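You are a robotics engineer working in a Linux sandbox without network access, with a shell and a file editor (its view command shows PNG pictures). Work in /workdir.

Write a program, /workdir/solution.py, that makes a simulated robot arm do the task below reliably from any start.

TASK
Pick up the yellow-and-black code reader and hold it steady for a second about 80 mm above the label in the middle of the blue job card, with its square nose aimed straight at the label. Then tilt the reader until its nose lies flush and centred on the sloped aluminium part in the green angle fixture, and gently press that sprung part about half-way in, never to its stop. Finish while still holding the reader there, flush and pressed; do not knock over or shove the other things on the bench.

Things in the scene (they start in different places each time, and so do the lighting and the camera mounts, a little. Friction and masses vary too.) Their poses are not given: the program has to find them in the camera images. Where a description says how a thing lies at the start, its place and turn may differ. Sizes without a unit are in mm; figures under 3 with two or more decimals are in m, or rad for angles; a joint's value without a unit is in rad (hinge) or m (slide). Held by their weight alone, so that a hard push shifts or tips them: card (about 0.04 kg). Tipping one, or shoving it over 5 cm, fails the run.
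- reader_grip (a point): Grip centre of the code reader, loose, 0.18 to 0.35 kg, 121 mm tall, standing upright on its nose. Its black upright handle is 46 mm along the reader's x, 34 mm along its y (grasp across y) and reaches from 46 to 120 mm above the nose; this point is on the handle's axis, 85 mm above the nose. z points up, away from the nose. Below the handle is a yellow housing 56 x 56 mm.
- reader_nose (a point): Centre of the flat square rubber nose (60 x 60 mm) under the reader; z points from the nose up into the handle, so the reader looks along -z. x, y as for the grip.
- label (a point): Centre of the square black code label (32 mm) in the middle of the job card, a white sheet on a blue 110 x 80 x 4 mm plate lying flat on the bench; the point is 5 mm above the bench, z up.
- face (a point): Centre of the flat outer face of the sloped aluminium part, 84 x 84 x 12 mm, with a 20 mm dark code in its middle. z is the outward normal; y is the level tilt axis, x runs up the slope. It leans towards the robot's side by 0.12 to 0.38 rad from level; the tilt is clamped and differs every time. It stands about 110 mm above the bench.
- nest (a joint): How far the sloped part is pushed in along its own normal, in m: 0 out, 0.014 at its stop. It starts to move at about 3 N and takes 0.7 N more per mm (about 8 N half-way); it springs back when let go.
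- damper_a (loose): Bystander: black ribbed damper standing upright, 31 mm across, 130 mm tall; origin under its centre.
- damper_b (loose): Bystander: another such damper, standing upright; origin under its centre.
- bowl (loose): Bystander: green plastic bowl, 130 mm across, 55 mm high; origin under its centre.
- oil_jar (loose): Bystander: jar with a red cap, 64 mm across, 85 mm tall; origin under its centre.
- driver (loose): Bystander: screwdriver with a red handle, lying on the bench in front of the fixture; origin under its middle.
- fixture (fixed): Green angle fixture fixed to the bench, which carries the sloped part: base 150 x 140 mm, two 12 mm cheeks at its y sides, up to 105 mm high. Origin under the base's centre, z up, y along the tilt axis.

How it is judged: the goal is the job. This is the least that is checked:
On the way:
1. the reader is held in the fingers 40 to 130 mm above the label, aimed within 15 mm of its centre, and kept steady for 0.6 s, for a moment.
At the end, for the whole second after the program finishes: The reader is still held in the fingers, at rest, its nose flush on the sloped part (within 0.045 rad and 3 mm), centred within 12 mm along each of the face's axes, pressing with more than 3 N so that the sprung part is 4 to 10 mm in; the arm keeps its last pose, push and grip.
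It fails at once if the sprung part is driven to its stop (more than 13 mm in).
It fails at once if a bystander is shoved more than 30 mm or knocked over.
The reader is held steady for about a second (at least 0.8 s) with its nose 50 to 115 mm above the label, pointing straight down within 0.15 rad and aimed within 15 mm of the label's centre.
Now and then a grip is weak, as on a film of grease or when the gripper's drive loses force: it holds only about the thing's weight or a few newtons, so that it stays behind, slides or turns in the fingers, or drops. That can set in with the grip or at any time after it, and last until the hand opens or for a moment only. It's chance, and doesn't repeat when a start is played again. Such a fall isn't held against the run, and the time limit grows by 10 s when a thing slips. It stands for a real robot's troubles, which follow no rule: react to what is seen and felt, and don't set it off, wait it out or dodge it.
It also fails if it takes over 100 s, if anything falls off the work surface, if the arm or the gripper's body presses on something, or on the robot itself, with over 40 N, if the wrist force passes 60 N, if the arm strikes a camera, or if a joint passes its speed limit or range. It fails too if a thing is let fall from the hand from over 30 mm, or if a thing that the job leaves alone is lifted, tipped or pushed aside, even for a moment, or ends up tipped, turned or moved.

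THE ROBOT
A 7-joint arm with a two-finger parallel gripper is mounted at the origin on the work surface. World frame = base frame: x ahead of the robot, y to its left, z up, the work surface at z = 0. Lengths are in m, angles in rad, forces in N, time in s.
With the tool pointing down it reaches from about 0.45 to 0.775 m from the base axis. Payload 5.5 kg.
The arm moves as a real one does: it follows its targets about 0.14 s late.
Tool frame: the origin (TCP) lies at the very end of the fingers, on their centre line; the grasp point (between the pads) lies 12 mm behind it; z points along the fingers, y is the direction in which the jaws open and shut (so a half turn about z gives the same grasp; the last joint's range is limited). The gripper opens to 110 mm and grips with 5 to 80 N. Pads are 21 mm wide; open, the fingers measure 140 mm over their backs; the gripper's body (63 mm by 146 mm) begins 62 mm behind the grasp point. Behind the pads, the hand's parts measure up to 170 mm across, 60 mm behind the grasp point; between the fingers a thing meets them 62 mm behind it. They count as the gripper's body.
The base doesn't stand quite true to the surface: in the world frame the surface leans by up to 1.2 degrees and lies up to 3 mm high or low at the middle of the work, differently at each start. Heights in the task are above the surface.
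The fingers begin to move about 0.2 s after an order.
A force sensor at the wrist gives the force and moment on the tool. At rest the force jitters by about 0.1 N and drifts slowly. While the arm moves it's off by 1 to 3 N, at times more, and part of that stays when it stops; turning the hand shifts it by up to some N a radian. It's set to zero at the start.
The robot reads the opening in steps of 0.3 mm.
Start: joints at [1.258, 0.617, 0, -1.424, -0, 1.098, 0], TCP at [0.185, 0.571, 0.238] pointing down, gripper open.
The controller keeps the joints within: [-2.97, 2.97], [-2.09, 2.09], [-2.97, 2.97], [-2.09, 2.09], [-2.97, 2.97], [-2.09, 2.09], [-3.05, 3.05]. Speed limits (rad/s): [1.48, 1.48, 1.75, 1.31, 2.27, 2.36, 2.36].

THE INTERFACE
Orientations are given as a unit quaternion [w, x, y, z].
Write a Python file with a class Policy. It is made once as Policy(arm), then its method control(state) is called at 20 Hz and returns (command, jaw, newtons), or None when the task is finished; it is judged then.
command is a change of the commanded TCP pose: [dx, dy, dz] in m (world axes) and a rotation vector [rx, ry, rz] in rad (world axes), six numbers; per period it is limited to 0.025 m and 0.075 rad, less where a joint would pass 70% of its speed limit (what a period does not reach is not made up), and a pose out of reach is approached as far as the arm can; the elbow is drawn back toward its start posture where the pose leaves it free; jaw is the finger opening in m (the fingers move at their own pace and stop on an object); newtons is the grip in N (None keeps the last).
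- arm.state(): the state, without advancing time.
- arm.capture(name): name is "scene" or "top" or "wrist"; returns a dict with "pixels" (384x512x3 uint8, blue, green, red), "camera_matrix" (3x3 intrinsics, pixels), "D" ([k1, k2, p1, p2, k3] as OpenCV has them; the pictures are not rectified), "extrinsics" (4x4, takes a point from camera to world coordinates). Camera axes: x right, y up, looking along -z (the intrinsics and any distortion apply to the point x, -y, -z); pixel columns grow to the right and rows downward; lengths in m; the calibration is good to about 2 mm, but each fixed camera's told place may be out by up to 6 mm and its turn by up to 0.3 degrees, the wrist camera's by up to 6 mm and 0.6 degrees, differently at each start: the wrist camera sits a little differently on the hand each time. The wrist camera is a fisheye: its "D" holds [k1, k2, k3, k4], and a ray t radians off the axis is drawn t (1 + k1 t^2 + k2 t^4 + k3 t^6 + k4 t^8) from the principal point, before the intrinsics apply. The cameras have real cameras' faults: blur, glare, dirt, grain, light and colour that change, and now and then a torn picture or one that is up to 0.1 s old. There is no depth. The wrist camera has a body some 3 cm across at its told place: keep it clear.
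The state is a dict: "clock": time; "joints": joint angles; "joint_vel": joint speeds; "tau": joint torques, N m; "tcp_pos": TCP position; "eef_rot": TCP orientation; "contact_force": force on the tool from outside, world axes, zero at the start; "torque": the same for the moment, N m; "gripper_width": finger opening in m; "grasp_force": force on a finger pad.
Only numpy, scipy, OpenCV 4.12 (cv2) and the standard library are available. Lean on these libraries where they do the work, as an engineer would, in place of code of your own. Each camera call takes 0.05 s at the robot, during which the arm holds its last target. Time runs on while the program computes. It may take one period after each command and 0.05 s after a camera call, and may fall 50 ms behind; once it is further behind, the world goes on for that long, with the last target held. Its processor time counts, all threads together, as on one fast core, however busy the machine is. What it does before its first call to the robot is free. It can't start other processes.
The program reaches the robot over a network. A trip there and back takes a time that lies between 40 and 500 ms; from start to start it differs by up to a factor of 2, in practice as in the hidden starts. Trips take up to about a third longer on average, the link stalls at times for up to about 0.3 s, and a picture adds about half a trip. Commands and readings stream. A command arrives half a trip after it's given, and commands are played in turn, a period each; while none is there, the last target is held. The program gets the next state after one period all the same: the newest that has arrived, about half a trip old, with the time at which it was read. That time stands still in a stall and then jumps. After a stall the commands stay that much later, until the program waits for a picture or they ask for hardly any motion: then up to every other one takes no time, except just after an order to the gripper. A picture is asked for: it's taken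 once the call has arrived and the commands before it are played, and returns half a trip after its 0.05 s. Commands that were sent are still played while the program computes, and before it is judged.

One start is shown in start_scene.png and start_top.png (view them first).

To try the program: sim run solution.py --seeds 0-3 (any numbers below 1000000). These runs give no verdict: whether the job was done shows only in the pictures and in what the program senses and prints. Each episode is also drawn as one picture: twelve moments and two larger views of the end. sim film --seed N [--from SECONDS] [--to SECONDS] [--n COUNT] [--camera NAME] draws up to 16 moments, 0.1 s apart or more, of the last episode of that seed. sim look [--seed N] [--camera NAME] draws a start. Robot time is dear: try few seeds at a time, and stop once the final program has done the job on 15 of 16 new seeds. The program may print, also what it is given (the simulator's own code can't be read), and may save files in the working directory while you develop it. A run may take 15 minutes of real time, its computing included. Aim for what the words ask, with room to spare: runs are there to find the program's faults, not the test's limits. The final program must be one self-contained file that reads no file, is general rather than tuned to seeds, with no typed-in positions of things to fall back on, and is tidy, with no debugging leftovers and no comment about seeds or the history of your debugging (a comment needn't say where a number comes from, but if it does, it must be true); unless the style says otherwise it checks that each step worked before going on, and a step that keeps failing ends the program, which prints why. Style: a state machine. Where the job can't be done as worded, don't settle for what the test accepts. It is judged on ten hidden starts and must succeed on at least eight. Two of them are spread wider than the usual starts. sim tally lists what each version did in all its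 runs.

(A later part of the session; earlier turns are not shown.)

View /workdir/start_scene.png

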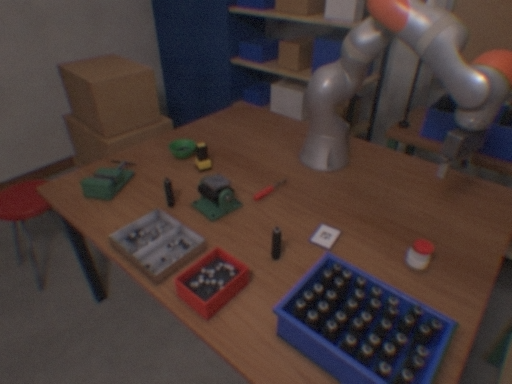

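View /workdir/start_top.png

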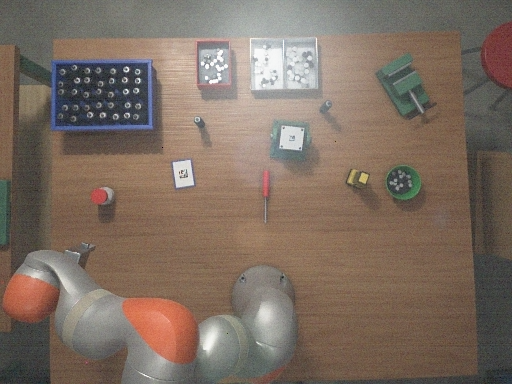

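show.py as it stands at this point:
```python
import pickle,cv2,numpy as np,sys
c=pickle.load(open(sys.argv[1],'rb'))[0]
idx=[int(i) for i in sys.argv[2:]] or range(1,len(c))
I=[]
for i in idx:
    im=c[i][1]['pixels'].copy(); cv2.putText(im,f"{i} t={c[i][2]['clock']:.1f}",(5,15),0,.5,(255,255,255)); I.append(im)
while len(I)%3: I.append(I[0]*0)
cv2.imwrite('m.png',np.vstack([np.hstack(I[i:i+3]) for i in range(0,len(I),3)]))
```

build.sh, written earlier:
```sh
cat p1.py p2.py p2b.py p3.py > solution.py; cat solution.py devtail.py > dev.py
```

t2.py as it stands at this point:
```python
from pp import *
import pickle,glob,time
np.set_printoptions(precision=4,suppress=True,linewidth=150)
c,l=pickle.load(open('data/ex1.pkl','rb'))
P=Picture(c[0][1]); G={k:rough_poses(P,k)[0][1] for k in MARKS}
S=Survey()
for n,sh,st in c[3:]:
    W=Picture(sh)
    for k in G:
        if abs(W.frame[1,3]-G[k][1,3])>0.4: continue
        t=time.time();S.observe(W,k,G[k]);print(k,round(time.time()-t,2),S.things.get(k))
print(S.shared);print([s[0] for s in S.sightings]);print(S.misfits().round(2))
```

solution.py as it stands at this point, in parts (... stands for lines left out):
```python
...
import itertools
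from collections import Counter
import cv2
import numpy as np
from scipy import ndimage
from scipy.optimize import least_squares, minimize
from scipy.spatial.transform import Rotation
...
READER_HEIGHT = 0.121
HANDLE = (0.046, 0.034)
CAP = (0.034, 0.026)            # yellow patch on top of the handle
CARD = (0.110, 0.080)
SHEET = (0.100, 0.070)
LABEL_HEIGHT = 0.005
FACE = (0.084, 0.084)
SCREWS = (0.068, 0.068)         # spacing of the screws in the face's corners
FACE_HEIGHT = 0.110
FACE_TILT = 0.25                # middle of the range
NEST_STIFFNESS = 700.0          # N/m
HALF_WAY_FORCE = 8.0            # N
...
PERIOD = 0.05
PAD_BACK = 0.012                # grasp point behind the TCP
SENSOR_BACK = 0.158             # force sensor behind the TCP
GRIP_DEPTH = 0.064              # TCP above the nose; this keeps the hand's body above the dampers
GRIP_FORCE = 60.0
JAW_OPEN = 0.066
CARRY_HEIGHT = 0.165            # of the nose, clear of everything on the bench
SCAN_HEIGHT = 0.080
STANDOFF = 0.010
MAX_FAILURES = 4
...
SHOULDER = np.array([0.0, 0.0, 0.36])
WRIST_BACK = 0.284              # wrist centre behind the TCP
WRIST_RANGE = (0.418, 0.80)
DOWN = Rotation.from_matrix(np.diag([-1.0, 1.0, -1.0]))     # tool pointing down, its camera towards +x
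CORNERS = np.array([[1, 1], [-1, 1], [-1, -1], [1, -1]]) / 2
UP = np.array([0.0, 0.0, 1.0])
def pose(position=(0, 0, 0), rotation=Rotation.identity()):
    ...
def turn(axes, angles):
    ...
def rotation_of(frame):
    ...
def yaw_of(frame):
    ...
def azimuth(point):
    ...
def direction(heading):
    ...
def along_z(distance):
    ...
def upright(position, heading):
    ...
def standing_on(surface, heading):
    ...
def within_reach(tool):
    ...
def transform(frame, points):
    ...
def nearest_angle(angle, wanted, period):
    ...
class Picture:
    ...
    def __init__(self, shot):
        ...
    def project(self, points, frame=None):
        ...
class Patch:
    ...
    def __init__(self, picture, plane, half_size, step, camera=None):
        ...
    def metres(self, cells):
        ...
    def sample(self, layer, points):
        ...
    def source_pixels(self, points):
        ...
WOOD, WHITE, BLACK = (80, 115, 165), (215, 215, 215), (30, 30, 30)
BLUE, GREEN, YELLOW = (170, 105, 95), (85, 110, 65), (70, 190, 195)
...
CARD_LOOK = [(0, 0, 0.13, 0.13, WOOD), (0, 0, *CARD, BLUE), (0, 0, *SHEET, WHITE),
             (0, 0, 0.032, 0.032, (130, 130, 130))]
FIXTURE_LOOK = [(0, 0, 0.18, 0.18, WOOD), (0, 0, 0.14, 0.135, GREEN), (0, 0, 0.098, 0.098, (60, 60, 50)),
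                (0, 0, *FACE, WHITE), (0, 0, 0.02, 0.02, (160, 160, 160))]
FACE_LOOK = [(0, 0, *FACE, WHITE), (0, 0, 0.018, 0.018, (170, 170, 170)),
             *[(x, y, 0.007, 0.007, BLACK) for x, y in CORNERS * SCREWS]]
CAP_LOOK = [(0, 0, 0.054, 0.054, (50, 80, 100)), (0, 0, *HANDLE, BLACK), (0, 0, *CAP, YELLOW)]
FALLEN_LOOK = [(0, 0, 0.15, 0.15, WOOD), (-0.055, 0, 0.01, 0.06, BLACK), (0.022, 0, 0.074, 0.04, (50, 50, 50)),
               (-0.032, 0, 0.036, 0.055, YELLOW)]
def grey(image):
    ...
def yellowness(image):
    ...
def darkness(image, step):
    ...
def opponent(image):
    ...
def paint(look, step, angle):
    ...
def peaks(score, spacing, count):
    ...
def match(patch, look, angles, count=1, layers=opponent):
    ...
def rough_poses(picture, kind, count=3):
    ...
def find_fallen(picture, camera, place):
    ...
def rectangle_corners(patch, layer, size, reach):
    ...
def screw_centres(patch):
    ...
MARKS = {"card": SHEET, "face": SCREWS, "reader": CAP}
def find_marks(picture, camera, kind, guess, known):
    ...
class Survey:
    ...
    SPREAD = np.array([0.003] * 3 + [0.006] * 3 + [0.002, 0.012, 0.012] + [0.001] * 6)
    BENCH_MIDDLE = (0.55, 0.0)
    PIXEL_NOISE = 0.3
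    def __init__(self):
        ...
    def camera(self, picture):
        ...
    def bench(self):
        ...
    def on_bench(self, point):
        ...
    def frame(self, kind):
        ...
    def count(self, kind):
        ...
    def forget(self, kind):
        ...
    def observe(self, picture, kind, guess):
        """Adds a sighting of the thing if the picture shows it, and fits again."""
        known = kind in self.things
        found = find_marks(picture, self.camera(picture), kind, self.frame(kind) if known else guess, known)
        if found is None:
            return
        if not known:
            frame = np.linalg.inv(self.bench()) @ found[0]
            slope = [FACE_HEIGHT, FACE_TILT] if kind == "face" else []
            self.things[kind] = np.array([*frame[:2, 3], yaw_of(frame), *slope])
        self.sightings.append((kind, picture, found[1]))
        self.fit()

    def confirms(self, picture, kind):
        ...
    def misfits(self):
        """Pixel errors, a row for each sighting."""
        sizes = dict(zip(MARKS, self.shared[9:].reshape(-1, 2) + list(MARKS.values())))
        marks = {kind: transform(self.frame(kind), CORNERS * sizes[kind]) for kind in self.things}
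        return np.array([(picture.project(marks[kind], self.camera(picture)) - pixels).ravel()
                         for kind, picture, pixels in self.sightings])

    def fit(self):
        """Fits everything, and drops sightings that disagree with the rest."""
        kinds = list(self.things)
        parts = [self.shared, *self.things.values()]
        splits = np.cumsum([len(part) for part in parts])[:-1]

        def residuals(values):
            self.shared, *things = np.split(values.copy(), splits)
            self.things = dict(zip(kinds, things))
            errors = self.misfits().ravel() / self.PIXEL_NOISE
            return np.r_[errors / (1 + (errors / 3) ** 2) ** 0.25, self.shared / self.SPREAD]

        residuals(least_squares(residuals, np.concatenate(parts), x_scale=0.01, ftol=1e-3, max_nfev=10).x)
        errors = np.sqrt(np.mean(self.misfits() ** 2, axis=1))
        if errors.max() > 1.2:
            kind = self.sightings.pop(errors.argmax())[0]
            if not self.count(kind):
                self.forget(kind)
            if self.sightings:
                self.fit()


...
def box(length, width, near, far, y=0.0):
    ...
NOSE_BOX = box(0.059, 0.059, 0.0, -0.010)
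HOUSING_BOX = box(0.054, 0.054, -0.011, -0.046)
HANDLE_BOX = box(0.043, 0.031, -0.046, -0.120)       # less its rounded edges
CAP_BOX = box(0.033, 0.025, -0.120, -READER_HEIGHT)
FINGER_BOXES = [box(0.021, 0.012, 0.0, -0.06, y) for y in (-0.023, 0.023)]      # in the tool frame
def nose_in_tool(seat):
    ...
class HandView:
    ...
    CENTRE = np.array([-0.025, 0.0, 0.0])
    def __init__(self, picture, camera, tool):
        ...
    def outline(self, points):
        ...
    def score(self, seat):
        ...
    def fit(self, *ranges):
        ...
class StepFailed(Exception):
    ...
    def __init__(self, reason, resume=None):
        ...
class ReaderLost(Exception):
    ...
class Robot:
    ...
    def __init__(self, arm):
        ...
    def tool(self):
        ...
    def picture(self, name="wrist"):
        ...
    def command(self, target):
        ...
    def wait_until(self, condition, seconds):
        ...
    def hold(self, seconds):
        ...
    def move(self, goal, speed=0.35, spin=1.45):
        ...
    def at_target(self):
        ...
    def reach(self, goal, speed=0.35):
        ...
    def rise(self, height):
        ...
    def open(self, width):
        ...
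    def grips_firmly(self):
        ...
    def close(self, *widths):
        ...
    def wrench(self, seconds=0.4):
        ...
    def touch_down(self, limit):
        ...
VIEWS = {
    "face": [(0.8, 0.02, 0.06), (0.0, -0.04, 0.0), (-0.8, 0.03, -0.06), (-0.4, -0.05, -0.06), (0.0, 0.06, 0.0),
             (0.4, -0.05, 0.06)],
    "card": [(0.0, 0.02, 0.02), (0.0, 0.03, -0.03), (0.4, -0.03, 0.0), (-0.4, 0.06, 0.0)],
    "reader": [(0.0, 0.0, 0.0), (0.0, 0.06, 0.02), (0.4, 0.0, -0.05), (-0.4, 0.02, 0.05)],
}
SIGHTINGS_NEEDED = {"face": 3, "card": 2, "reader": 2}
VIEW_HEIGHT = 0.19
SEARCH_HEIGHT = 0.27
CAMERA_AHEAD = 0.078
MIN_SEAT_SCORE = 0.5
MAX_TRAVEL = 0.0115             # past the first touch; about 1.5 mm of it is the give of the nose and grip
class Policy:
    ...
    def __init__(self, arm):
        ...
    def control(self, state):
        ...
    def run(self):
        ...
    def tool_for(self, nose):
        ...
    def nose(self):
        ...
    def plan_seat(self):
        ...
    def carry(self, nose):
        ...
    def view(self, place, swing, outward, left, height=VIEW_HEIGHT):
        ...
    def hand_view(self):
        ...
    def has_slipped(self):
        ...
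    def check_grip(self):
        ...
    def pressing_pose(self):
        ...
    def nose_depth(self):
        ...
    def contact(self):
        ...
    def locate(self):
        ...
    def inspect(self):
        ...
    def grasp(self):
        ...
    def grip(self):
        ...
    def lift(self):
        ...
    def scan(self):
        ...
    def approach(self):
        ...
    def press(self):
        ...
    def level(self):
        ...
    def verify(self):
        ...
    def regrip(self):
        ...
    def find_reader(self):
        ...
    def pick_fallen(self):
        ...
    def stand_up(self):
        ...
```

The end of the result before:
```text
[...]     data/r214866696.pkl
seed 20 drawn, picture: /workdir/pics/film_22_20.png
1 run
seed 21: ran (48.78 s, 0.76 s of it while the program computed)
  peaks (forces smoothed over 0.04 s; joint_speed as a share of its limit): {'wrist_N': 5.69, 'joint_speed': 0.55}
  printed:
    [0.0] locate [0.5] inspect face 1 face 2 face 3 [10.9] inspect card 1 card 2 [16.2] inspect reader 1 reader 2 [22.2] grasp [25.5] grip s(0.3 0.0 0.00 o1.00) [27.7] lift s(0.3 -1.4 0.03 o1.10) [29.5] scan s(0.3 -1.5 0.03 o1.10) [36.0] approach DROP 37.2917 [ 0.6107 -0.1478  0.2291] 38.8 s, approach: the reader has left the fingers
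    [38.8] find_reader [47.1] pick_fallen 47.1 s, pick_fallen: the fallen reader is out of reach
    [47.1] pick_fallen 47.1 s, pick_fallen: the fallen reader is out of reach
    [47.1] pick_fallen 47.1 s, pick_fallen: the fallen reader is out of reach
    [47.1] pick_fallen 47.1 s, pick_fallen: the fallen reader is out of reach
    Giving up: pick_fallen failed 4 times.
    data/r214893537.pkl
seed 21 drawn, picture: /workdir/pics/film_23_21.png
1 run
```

```bash
cd /workdir; python3 show.py data/r214893537.pkl -3 -2 -1; python3 - <<'E'
from solution import *
import pickle
c,l,sh,th=pickle.load(open('data/r214893537.pkl','rb')); S=Survey(); S.shared=sh; S.things=th
P=Picture(c[-2][1]); g=rough_poses(P,'reader')[0][1]; P=Picture(c[-1][1]); f,m=find_fallen(P,S.camera(P),S.on_bench(g[:3,3])); print(f[:3,3],yaw_of(f),m,th)
E
```

View /workdir/m.png

```text
[ 0.71988091 -0.15611132  0.05061113] -0.7631853071795867 False {'face': array([0.07801379, 0.0434066 , 0.34315909, 0.11564591, 0.15902827]), 'card': array([ 0.05399943, -0.18160414,  2.95678218])}
```

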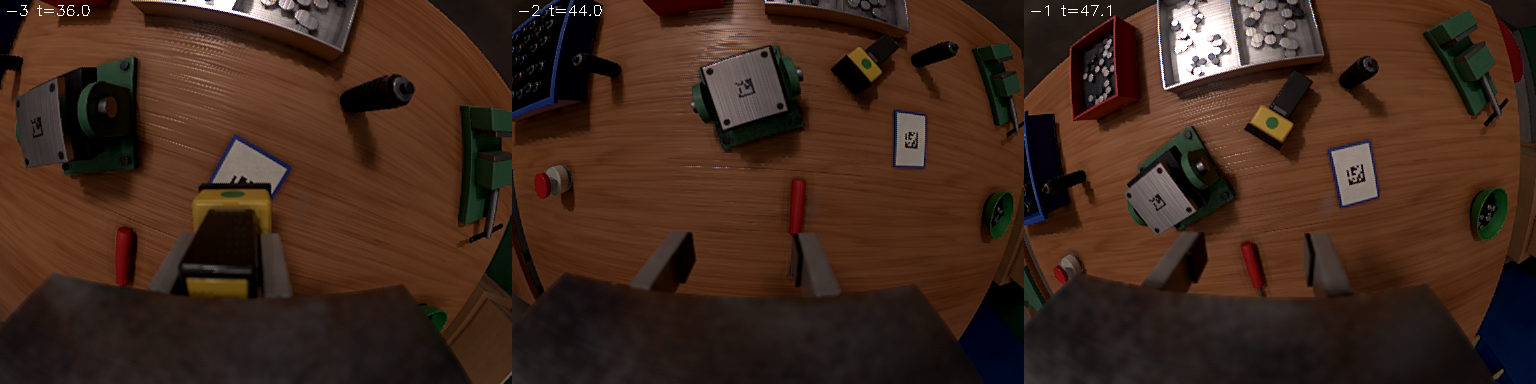

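```bash
cd /workdir; awk 'length>120{print FILENAME": "FNR}' solution.py; python3 -m pyflakes solution.py 2>&1 | head; wc -l solution.py; sed -n '1,75p' solution.py; sed -n '/the job$/,$p' solution.py
```

```text
940 solution.py
"""Pick up the code reader, hold it over the job card's label, then press it on the sloped part.

The top camera finds the things roughly. Wrist pictures from several sides then fix their poses
and the wrist camera's mount in one least-squares fit. The press is led by the wrist force, and
the nose is levelled on the face by the wrist moment. Policy is the state machine.
"""
import itertools
from collections import Counter

import cv2
import numpy as np
from scipy import ndimage
from scipy.optimize import least_squares, minimize
from scipy.spatial.transform import Rotation

cv2.setNumThreads(1)

# Things (m).
READER_HEIGHT = 0.121
HANDLE = (0.046, 0.034)
CAP = (0.034, 0.026)            # yellow patch on top of the handle
CARD = (0.110, 0.080)
SHEET = (0.100, 0.070)
LABEL_HEIGHT = 0.005
FACE = (0.084, 0.084)
SCREWS = (0.068, 0.068)         # spacing of the screws in the face's corners
FACE_HEIGHT = 0.110
FACE_TILT = 0.25                # middle of the range
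NEST_STIFFNESS = 700.0          # N/m
HALF_WAY_FORCE = 8.0            # N

# The hand and how it is used (m, N, s).
PERIOD = 0.05
PAD_BACK = 0.012                # grasp point behind the TCP
SENSOR_BACK = 0.158             # force sensor behind the TCP
GRIP_DEPTH = 0.064              # TCP above the nose; this keeps the hand's body above the dampers
GRIP_FORCE = 60.0
JAW_OPEN = 0.066
CARRY_HEIGHT = 0.165            # of the nose, clear of everything on the bench
SCAN_HEIGHT = 0.080
STANDOFF = 0.010
MAX_FAILURES = 4

# The arm; its wrist keeps between 0.411 and 0.82 m from its shoulder.
SHOULDER = np.array([0.0, 0.0, 0.36])
WRIST_BACK = 0.284              # wrist centre behind the TCP
WRIST_RANGE = (0.418, 0.80)

DOWN = Rotation.from_matrix(np.diag([-1.0, 1.0, -1.0]))     # tool pointing down, its camera towards +x
CORNERS = np.array([[1, 1], [-1, 1], [-1, -1], [1, -1]]) / 2
UP = np.array([0.0, 0.0, 1.0])


# ---------------------------------------------------------------- geometry

def pose(position=(0, 0, 0), rotation=Rotation.identity()):
    matrix = np.eye(4)
    matrix[:3, :3], matrix[:3, 3] = rotation.as_matrix(), position
    return matrix


def turn(axes, angles):
    return Rotation.from_euler(axes, angles)


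def rotation_of(frame):
    return Rotation.from_matrix(frame[:3, :3])


def yaw_of(frame):
    return np.arctan2(frame[1, 0], frame[0, 0])


def azimuth(point):
    return np.arctan2(point[1], point[0])
# ---------------------------------------------------------------- the job

# Wrist views of a thing: the hand's turn from the radial heading, and the camera's place
# from the thing, outward and to the left. They are used in turn until enough of them show it.
VIEWS = {
    "face": [(0.8, 0.02, 0.06), (0.0, -0.04, 0.0), (-0.8, 0.03, -0.06), (-0.4, -0.05, -0.06), (0.0, 0.06, 0.0),
             (0.4, -0.05, 0.06)],
    "card": [(0.0, 0.02, 0.02), (0.0, 0.03, -0.03), (0.4, -0.03, 0.0), (-0.4, 0.06, 0.0)],
    "reader": [(0.0, 0.0, 0.0), (0.0, 0.06, 0.02), (0.4, 0.0, -0.05), (-0.4, 0.02, 0.05)],
}
SIGHTINGS_NEEDED = {"face": 3, "card": 2, "reader": 2}
VIEW_HEIGHT = 0.19
SEARCH_HEIGHT = 0.27
CAMERA_AHEAD = 0.078
MIN_SEAT_SCORE = 0.5
MAX_TRAVEL = 0.0115             # past the first touch; about 1.5 mm of it is the give of the nose and grip


class Policy:
    """The state machine. Each state is a generator of commands that returns the next state.

    locate -> inspect -> grasp -> grip -> lift -> scan -> approach -> press -> level -> verify
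    A slip leads through regrip back to grip; a drop leads through find_reader, and through
    pick_fallen and stand_up if the reader has toppled, back to inspect.
    """

    def __init__(self, arm):
        self.robot = Robot(arm)
        self.park = self.robot.target
        self.survey = Survey()
        self.guesses = {}               # rough poses of the things still to be inspected
        self.wrong_places = []          # (kind, place) where the wrist camera did not find the thing
        self.rest = None                # pose of the nose where the reader stands or can be set down
        self.home = None                # where the reader first stood
        self.fallen = None              # its pose when it lies on its side
        self.card_in_doubt = False      # the fall may have moved the card
        self.planned_seat = np.zeros(3)
        self.seat = np.zeros(3)         # how the reader sits in the fingers
        self.scanned = False
        self.zero = np.zeros(6)         # wrist wrench just short of the face
        self.depth = 0.0                # commanded depth of the nose below the face as it was seen
        self.touch_depth = 0.0
        self.tilt = np.zeros(3)         # correction of the nose's tilt, found by feel
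        self.steps = self.run()

    def control(self, state):
        self.robot.state = state
        return next(self.steps, None)

    def run(self):
        state, failures = self.locate, Counter()
        while state:
            try:
                state = yield from state()
                continue
            except StepFailed as failure:
                reason, resume = str(failure), failure.resume or state
            except ReaderLost:
                reason, resume = "the reader has left the fingers", self.find_reader
            print(f"{self.robot.state['clock']:.1f} s, {state.__name__}: {reason}")
            failures[state] += 1
            if failures[state] >= MAX_FAILURES:
                print(f"Giving up: {state.__name__} failed {MAX_FAILURES} times.")
                return
            state = resume

    # ---- helpers

    def tool_for(self, nose):
        return nose @ np.linalg.inv(nose_in_tool(self.seat))

    def nose(self):
        return self.robot.tool() @ nose_in_tool(self.seat)

    def plan_seat(self):
        """The hand is square to the reader, unless it must lean outward for the arm to reach a near, steep face."""
        pressed = self.survey.frame("face") @ pose(rotation=DOWN)
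        for lean in np.arange(0, 0.31, 0.05):
            seat = np.array([-0.045 * lean, 0.0, -lean])    # the shift keeps the reader's cap in view
            to_tool = np.linalg.inv(nose_in_tool(seat))
            if all(within_reach(pressed @ along_z(depth) @ to_tool) for depth in (-0.05, 0.01)):
                return seat
        raise StepFailed("the face is out of reach")

    def carry(self, nose):
        """Carries the reader to straight above a pose of its nose, unless it is near that pose already."""
        off = np.linalg.inv(nose) @ self.nose()
        if np.linalg.norm(off[:2, 3]) < 0.02 and rotation_of(off).magnitude() < 0.2:
            return
        above = self.tool_for(along_z(self.survey.bench()[2, 3] + CARRY_HEIGHT - nose[2, 3]) @ nose)
        yield from self.robot.rise(above[2, 3])
        yield from self.robot.move(above)

    def view(self, place, swing, outward, left, height=VIEW_HEIGHT):
        """Takes a wrist picture from above a place."""
        radial = azimuth(place)
        spot = (place + outward * direction(radial) + left * direction(radial + np.pi / 2)
                - CAMERA_AHEAD * direction(radial + swing))[:2]
        spot *= np.clip(np.linalg.norm(spot), 0.45, 0.72) / np.linalg.norm(spot)
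        yield from self.robot.rise(height - 0.01)
        yield from self.robot.reach(upright([*spot, height], radial + swing))
        return self.robot.picture()

    def hand_view(self):
        picture = self.robot.picture()
        return HandView(picture, self.survey.camera(picture), self.robot.tool())

    def has_slipped(self):
        """Measures the seat anew; it takes two pictures that show a change to believe it."""
        changed = []
        for _ in range(3):
            seat, score = self.hand_view().fit(self.seat[:1], np.arange(-0.018, 0.06, 0.004),
                                               np.arange(-0.6, 0.61, 0.075))
            if score < MIN_SEAT_SCORE:
                continue
            slide, swing = np.abs(seat - self.seat)[1:]
            if slide < 0.0035 and swing < 0.06:
                return False
            changed.append(seat)
            if len(changed) == 2:
                break
        if not changed:
            raise StepFailed("the reader cannot be made out in the fingers")
        self.seat = changed[-1]
        return True

    def check_grip(self):
        if self.has_slipped():
            raise StepFailed("the reader has slipped in the fingers", self.regrip)
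        if not (self.robot.grips_firmly() or (yield from self.robot.wait_until(self.robot.grips_firmly, 0.2))):
            raise StepFailed("the grip has lost its force", self.regrip)

    def pressing_pose(self):
        return self.tool_for(self.rest @ pose(self.depth * UP, Rotation.from_rotvec(self.tilt)))

    def nose_depth(self):
        return (np.linalg.inv(self.rest) @ self.nose())[2, 3]

    def contact(self):
        """The push on the face, and the turning moment about the nose's middle per newton of it."""
        force, moment = ((yield from self.robot.wrench()) - self.zero).reshape(2, 3) @ self.rest[:3, :3]
        sensor = transform(self.robot.tool(), -SENSOR_BACK * UP)
        moment = moment + np.cross((sensor - self.nose()[:3, 3]) @ self.rest[:3, :3], force)
        return -force[2], moment[:2] / max(-force[2], 1.0)

    # ---- states

    def locate(self):
        """Finds roughly, from the top camera, what has not been inspected yet."""
        if not np.allclose(self.robot.target, self.park):
            yield from self.robot.rise(self.park[2, 3])
            yield from self.robot.reach(self.park)
        picture = self.robot.picture("top")
        for kind in set(MARKS) - set(self.survey.things):
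            wrong = [place for other, place in self.wrong_places if other == kind]
            self.guesses[kind] = max(rough_poses(picture, kind), key=lambda found: found[0] * 0.7 ** sum(
                np.linalg.norm(found[1][:3, 3] - place) < 0.04 for place in wrong))[1]
        return self.inspect

    def inspect(self):
        """Measures the next thing with the wrist camera: the nearest one, but the reader last."""
        here = self.robot.target[:3, 3]
        kind = min(self.guesses, key=lambda k: (k == "reader", np.linalg.norm(self.guesses[k][:3, 3] - here)))
        guess = self.guesses[kind]
        for view in VIEWS[kind]:
            picture = yield from self.view(guess[:3, 3], *view)
            self.survey.observe(picture, kind, guess)
            if self.survey.count(kind) >= SIGHTINGS_NEEDED[kind]:
                break
        else:
            self.survey.forget(kind)
            self.wrong_places.append((kind, guess[:3, 3]))
            raise StepFailed(f"the wrist camera does not show the {kind}",
                             self.locate if self.fallen is None else self.pick_fallen)
        del self.guesses[kind]
        self.fallen = None
        if self.guesses:
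            return self.inspect
        base = self.survey.frame("reader") @ along_z(-READER_HEIGHT)
        self.rest = standing_on(base, azimuth(base[:3, 3]))
        if self.home is None:
            self.home = base[:3, 3]
        return self.grasp

    def grasp(self):
        """Lowers the open fingers round the handle."""
        self.robot.jaw = JAW_OPEN
        self.seat = self.planned_seat = self.plan_seat()
        yield from self.robot.reach(self.tool_for(self.rest @ along_z(-0.09)))
        yield from self.robot.reach(self.tool_for(self.rest), 0.14)
        return self.grip

    def grip(self):
        """Closes on the standing reader and notes how it sits in the fingers."""
        if not (yield from self.robot.close(HANDLE[1])):
            raise StepFailed("the fingers did not close on the handle", self.find_reader)
        for _ in range(3):
            x, z, pitch = self.planned_seat
            self.seat, score = self.hand_view().fit(x + np.arange(-0.016, 0.017, 0.002), [z], [pitch])
            if score > MIN_SEAT_SCORE:
                return self.lift
        raise StepFailed("the reader does not stand right between the fingers", self.find_reader)

    def lift(self):
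        """Lifts the reader a little and checks that it comes along."""
        yield from self.robot.reach(pose(-0.015 * self.rest[:3, 2]) @ self.robot.target)
        yield from self.check_grip()
        return self.approach if self.scanned else self.scan

    def scan(self):
        """Holds the reader steady above the label, its sides square to the fixture's."""
        self.rest = upright(self.survey.frame("card")[:3, 3], yaw_of(self.survey.frame("face")))
        yield from self.carry(self.rest)
        yield from self.robot.reach(self.tool_for(self.rest @ along_z(-SCAN_HEIGHT)))
        yield from self.robot.hold(1.0)
        yield from self.check_grip()
        self.scanned = True
        return self.approach

    def approach(self):
        """Brings the nose just short of the face."""
        face = self.survey.frame("face")
        if self.planned_seat[2]:
            self.rest = standing_on(face, yaw_of(face))
        else:                           # one pad up the slope and one down, so that they bear the tilt
            heading = yaw_of(self.robot.target @ pose(rotation=DOWN))
            self.rest = standing_on(face @ pose(rotation=turn("z", np.pi / 2)), heading)
        if np.linalg.norm(self.nose()[:3, 3] - face[:3, 3]) > 0.04:
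            yield from self.carry(self.rest @ along_z(-0.05))
            yield from self.robot.reach(self.robot.target)
            yield from self.check_grip()
        self.depth, self.tilt = -STANDOFF, np.zeros(3)
        yield from self.robot.reach(self.pressing_pose(), 0.08)
        yield from self.check_grip()
        self.zero = yield from self.robot.wrench(0.5)
        return self.press

    def press(self):
        """Pushes along the face's normal until the spring gives its half-way force.

        Each goal is reckoned from a depth and a force read together, so a slow link cannot make it overshoot.
        """
        self.touch_depth, steady = None, 0
        for _ in range(round(12 / PERIOD)):
            depth = self.nose_depth()
            push = (self.zero[:3] - self.robot.state["contact_force"]) @ self.rest[:3, 2]
            if push < 2.0:
                self.touch_depth = depth
            if self.touch_depth is None or depth > 0.012 and push < 2.0:
                break
            goal = depth + min((HALF_WAY_FORCE - push) / NEST_STIFFNESS, 0.006)
            goal = min(goal, self.touch_depth + MAX_TRAVEL)
            self.depth += np.clip(0.25 * (goal - self.depth), -0.001, 0.0004)
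            yield from self.robot.command(self.pressing_pose())
            steady = steady + 1 if abs(self.depth - depth) < 0.0004 else 0
            if steady >= 6:
                if abs(push - HALF_WAY_FORCE) < 1.0:
                    return self.level
                break
        yield from self.check_grip()
        raise StepFailed("the sprung part does not answer with its half-way force", self.approach)

    def level(self):
        """Turns the nose in small steps, until the load is well inside its edges or has crossed to the other one."""
        step, flush = np.zeros(2), np.zeros(2, bool)
        for _ in range(12):
            push, lever = yield from self.contact()
            error = HALF_WAY_FORCE - push
            flush |= np.abs(lever) < 0.012
            crossed = ~flush & (lever * step < 0)
            step = np.select([flush, crossed], [0.0, -step / 2], 0.01 * np.sign(lever))
            flush |= crossed
            if not step.any() and abs(error) < 0.7:
                return self.verify
            self.tilt[:2] += step
            self.depth += error / NEST_STIFFNESS
            if abs(error) > 2.5 or np.abs(self.tilt).max() > 0.09 or self.depth > self.touch_depth + MAX_TRAVEL:
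                break
            yield from self.robot.reach(self.pressing_pose())
        yield from self.check_grip()
        raise StepFailed("the nose does not settle flush", self.approach)

    def verify(self):
        """Checks the grip and the push once more, and ends."""
        yield from self.check_grip()
        push, _ = yield from self.contact()
        travel = self.nose_depth() - self.touch_depth
        if abs(push - HALF_WAY_FORCE) > 1.0 or not 0.005 < travel < MAX_TRAVEL:
            raise StepFailed("the push does not last", self.approach)
        print(f"Done: pressing with {push:.1f} N, {1000 * travel:.1f} mm past the first touch.")
        return None

    def regrip(self):
        """Stands the reader on the surface below it, lets go and takes the hand back to the grip."""
        yield from self.robot.reach(self.tool_for(self.rest @ along_z(-0.003)), 0.08)
        yield from self.robot.open(0.054)
        self.seat = self.planned_seat
        yield from self.robot.reach(self.tool_for(self.rest), 0.1)
        return self.grip

    def find_reader(self):
        """Looks for the reader after it was lost, from high enough to clear it even on top of the fixture."""
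        yield from self.robot.open(JAW_OPEN)
        self.survey.forget("reader")
        picture = yield from self.view(self.robot.target[:3, 3], 0.0, -0.03, 0.0, SEARCH_HEIGHT)
        guess = rough_poses(picture, "reader")[0][1]
        if np.linalg.norm((guess - self.survey.frame("face"))[:2, 3]) < 0.08:
            raise StepFailed("the reader has fallen on the fixture")
        place = self.survey.on_bench(guess[:3, 3])
        picture = yield from self.view(place, 0.0, 0.0, 0.0, SEARCH_HEIGHT)
        self.fallen, may_stand = find_fallen(picture, self.survey.camera(picture), place)
        self.card_in_doubt = not (self.scanned or self.survey.confirms(picture, "card"))
        if self.fallen is not None and not may_stand:
            return self.pick_fallen
        self.guesses["reader"] = rough_poses(picture, "reader")[0][1]
        return self.inspect

    def pick_fallen(self):
        """Takes the lying reader by its handle, the hand leaning towards its cap."""
        place = transform(self.fallen, [-READER_HEIGHT / 2, 0, -0.023])
        radial = azimuth(place)
        cap_side = nearest_angle(yaw_of(self.fallen), radial, 2 * np.pi)
        side = 1 if abs(cap_side - radial) < 2.3 else -1     # camera towards the cap, if the last joint allows
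        heading = cap_side if side > 0 else nearest_angle(cap_side, radial, np.pi)
        nose = upright(place, heading) @ pose(rotation=turn("y", side * np.pi / 2))
        for lean in (0.6, 0.8, 0.4, 0.25):
            self.seat = np.array([0, 0, side * (np.pi / 2 - lean)])
            grasp = self.tool_for(nose)
            above = along_z(CARRY_HEIGHT + GRIP_DEPTH - grasp[2, 3]) @ grasp
            if within_reach(grasp) and within_reach(above):
                break
        else:
            raise StepFailed("the fallen reader is out of reach")
        yield from self.robot.open(0.075)
        yield from self.robot.reach(above)
        yield from self.robot.reach(grasp, 0.18)
        if not (yield from self.robot.close(*HANDLE)):
            raise StepFailed("the fingers did not close on the handle", self.find_reader)
        yield from self.robot.move(above, 0.25)
        return self.stand_up

    def stand_up(self):
        """Stands the reader where it first stood, the hand leaning away from the fixture."""
        radial = azimuth(self.home)
        away = np.sign(radial - azimuth(self.survey.frame("face")[:3, 3]))
        nose = upright(self.home, radial + away * 1.9 + (np.pi if self.seat[2] > 0 else 0))
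        above = self.tool_for(nose @ along_z(-CARRY_HEIGHT))
        yield from self.robot.move(upright(above[:3, 3], radial))
        yield from self.robot.move(above, spin=1.0)
        yield from self.robot.reach(self.tool_for(nose @ along_z(-0.010)), 0.2)
        if not (yield from self.robot.touch_down(0.02)):
            raise StepFailed("the reader does not touch the bench")
        yield from self.robot.open(0.07)
        yield from self.robot.rise(VIEW_HEIGHT)
        self.fallen = None
        self.guesses["reader"] = pose(self.home + READER_HEIGHT * UP)
        if self.card_in_doubt:
            self.guesses["card"] = self.survey.frame("card")
            self.survey.forget("card")
        return self.inspect
```

```bash
cd /workdir; cat > t8.py <<'E'
from solution import *
import pickle,glob
W=np.full((700,1400,3),255,np.uint8)
for k,f in enumerate(sorted(glob.glob('old/r2143*.pkl'))+['old/r214786954.pkl','data/r214866696.pkl']):
    c,l,sh,th=pickle.load(open(f,'rb')); S=Survey(); S.shared=sh; S.things=th; F=S.frame('face'); n=F[:3,2]
    d=np.array([GRIP_DEPTH-(s['tcp_pos']-F[:3,3])@n for s,_,_ in l])*1e3; fo=np.array([s['contact_force']@n for s,_,_ in l])
    i=np.nonzero(d<-8.5)[0][-1]; z=fo[i-12:i].mean(); d=d[i:];fo=fo[i:]-z
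    j=np.nonzero(fo>7.5)[0][0]; t=np.nonzero(fo>0.8)[0][0]; m=(fo[:j]>3.3)
    p=np.polyfit(d[:j][m],fo[:j][m],1); d0=(d[t]+d[t-1])/2
    print(f,'touch %.2f..%.2f end %.2f F %.2f slope %.2f F(touch) %.2f'%(d[t-1],d[t],d[-1],fo[-8:].mean(),p[0],np.polyval(p,d0)))
    col=tuple(int(x) for x in np.random.RandomState(k).randint(0,220,3))
    for a,b in zip(d-d0,fo): cv2.circle(W,(int(300+a*100),int(620-b*70)),3,col,-1)
for x in range(-2,11): cv2.line(W,(300+x*100,0),(300+x*100,700),(200,200,200)); cv2.putText(W,str(x),(303+x*100,690),0,.6,0)
for y in range(9): cv2.line(W,(0,620-y*70),(1400,620-y*70),(200,200,200)); cv2.putText(W,str(y),(3,618-y*70),0,.6,0)
cv2.imwrite('m.png',W)
E
python3 t8.py
```

View /workdir/m.png

```text
old/r214328952.pkl touch 0.68..1.04 end 9.90 F 7.87 slope 0.67 F(touch) 1.83
old/r214329857.pkl touch 0.48..0.83 end 9.40 F 7.64 slope 0.68 F(touch) 1.89
old/r214330636.pkl touch 0.12..0.42 end 9.86 F 7.79 slope 0.70 F(touch) 1.48
old/r214331211.pkl touch 0.94..1.28 end 10.06 F 7.98 slope 0.68 F(touch) 1.80
old/r214361959.pkl touch 0.32..1.09 end 10.34 F 8.03 slope 0.70 F(touch) 1.42
old/r214377143.pkl touch 0.27..0.52 end 9.87 F 7.83 slope 0.63 F(touch) 1.98
old/r214786954.pkl touch -0.24..0.05 end 8.98 F 7.90 slope 0.66 F(touch) 1.84
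data/r214866696.pkl touch -1.16..-1.03 end 8.30 F 7.68 slope 0.71 F(touch) 1.52
```

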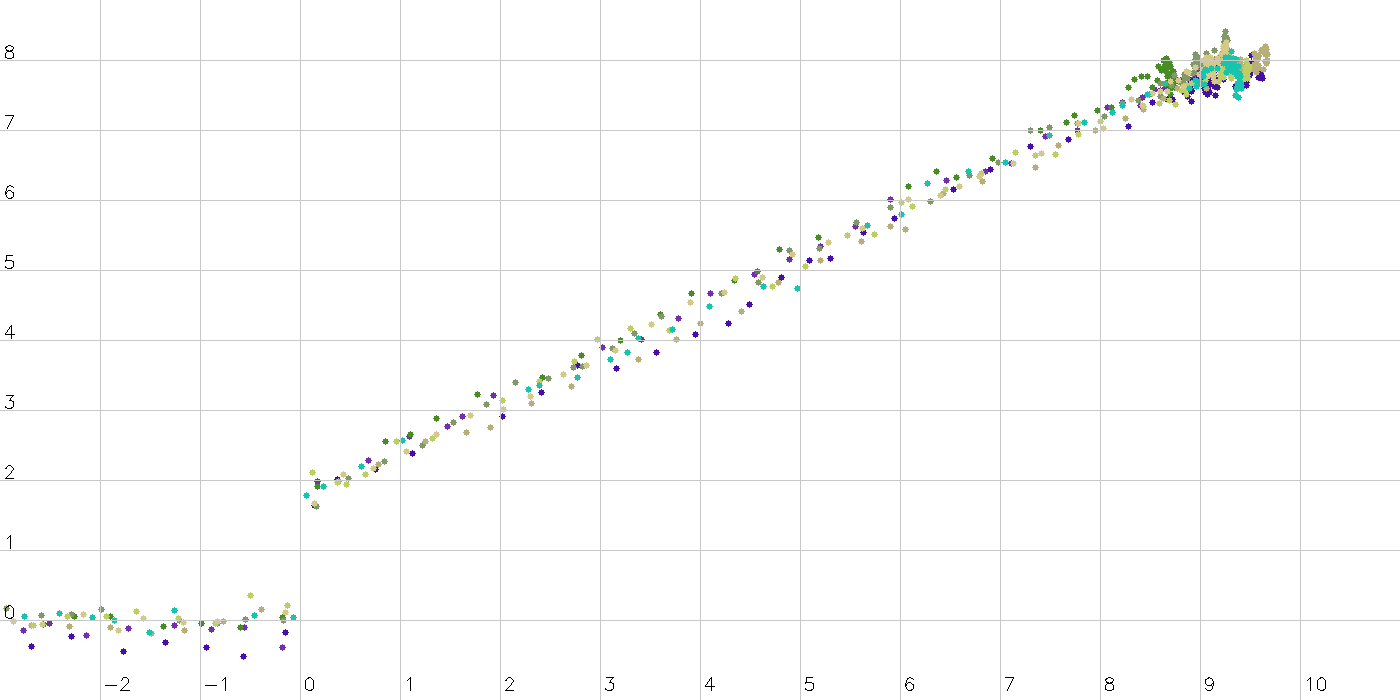

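```bash
cd /workdir; python3 - <<'E'
s=open('p1.py').read()
s=s.replace("HALF_WAY_FORCE = 8.0            # N","HALF_WAY_FORCE = 6.7            # N; as felt at the wrist, the part starts to move at about 1.8 N\nTOUCH_FORCE = 1.2               # N\nTRAVEL = (0.0055, 0.0095)       # accepted travel of the nose past its first touch")
open('p1.py','w').write(s)
s=open('p3.py').read()
import re
s=re.sub(r"MAX_TRAVEL = .*\n","",s)
s=s.replace("0.005 < travel < MAX_TRAVEL","TRAVEL[0] < travel < TRAVEL[1]").replace("MAX_TRAVEL","TRAVEL[1]").replace("push < 2.0","push < TOUCH_FORCE")
s=s.replace("if self.touch_depth is None or depth > 0.012 and push < TOUCH_FORCE:","if self.touch_depth is None or self.touch_depth > 0.012:")
s=s.replace("        self.touch_depth = 0.0\n","        self.touch_depth = 0.0          # last depth at which the face was not felt\n")
s=s.replace('''            self.guesses[kind] = max(rough_poses(picture, kind), key=lambda found: found[0] * 0.7 ** sum(
                np.linalg.norm(found[1][:3, 3] - place) < 0.04 for place in wrong))[1]
''','''            scores, frames = zip(*rough_poses(picture, kind))
            misses = [sum(np.linalg.norm(frame[:3, 3] - place) < 0.04 for place in wrong) for frame in frames]
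            self.guesses[kind] = frames[np.argmax(scores * np.power(0.7, misses))]
''')
open('p3.py','w').write(s)
s=open('p2.py').read()
s=s.replace("        self.fit()\n\n    def confirms","        self.fit(kind)\n\n    def confirms")
s=s.replace('''    def fit(self):
        """Fits everything, and drops sightings that disagree with the rest."""''','''    def fit(self, kind):
        """Fits everything, and drops those sightings of one thing that disagree with the rest."""''')
a=s.index("        errors = np.sqrt(np.mean")
s=s[:a]+'''        errors = np.sqrt(np.mean(self.misfits() ** 2, axis=1)) * [sighting[0] == kind for sighting in self.sightings]
        if errors.max() > 1.2:
            del self.sightings[errors.argmax()]
            if not self.count(kind):
                self.forget(kind)
            if self.sightings:
                self.fit(kind)
'''
open('p2.py','w').write(s)
E
sh build.sh; awk 'length>120{print FILENAME": "FNR}' solution.py; sed -i 's/from pp import/from solution import/' t2.py; python3 t2.py | head -3; sim run solution.py --seeds 1000-1007
```

```text
card 0.11 [0.019  0.3332 2.9931]
face 0.03 [ 0.1092 -0.0526 -0.1185  0.1109  0.3049]
card 0.02 [0.0193 0.3323 2.9906]
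seed 1000: ran (50.47 s, 0.7 s of it while the program computed)
  peaks (forces smoothed over 0.04 s; joint_speed as a share of its limit): {'wrist_N': 5.68, 'joint_speed': 0.52}
  printed:
    Done: pressing with 6.7 N, 7.9 mm past the first touch.
seed 1001: ran (49.98 s, 0.72 s of it while the program computed)
  peaks (forces smoothed over 0.04 s; joint_speed as a share of its limit): {'wrist_N': 5.75, 'joint_speed': 0.54}
  printed:
    Done: pressing with 6.5 N, 9.0 mm past the first touch.
seed 1002: ran (48.13 s, 0.66 s of it while the program computed)
  peaks (forces smoothed over 0.04 s; joint_speed as a share of its limit): {'wrist_N': 4.74, 'joint_speed': 0.51}
  printed:
    Done: pressing with 6.5 N, 7.3 mm past the first touch.
seed 1003: ran (51.43 s, 0.67 s of it while the program computed)
  peaks (forces smoothed over 0.04 s; joint_speed as a share of its limit): {'wrist_N': 6.06, 'joint_speed': 0.52}
  printed:
    Done: pressing with 6.7 N, 7.5 mm past the first touch.
seed 1004: ran (47.54 s, 0.67 s of it while the program computed)
  peaks (forces smoothed over 0.04 s; joint_speed as a share of its limit): {'wrist_N': 5.13, 'joint_speed': 0.58}
  printed:
    Done: pressing with 6.6 N, 7.8 mm past the first touch.
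seed 1005: ran (55.3 s, 0.57 s of it while the program computed)
  peaks (forces smoothed over 0.04 s; joint_speed as a share of its limit): {'wrist_N': 4.97, 'joint_speed': 0.55}
  printed:
    Done: pressing with 6.7 N, 7.6 mm past the first touch.
seed 1006: ran (46.89 s, 0.76 s of it while the program computed)
  peaks (forces smoothed over 0.04 s; joint_speed as a share of its limit): {'wrist_N': 5.68, 'joint_speed': 0.52}
  printed:
    Done: pressing with 6.7 N, 7.5 mm past the first touch.
seed 1007: ran (44.27 s, 0.67 s of it while the program computed)
  peaks (forces smoothed over 0.04 s; joint_speed as a share of its limit): {'wrist_N': 4.78, 'joint_speed': 0.59}
  printed:
    Done: pressing with 6.6 N, 7.2 mm past the first touch.
seed 1000 drawn, picture: /workdir/pics/film_31_1000.png
seed 1001 drawn, picture: /workdir/pics/film_31_1001.png
seed 1002 drawn, picture: /workdir/pics/film_31_1002.png
seed 1003 drawn, picture: /workdir/pics/film_31_1003.png
seed 1004 drawn, picture: /workdir/pics/film_31_1004.png
seed 1005 drawn, picture: /workdir/pics/film_31_1005.png
seed 1006 drawn, picture: /workdir/pics/film_31_1006.png
seed 1007 drawn, picture: /workdir/pics/film_31_1007.png
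8 run
```

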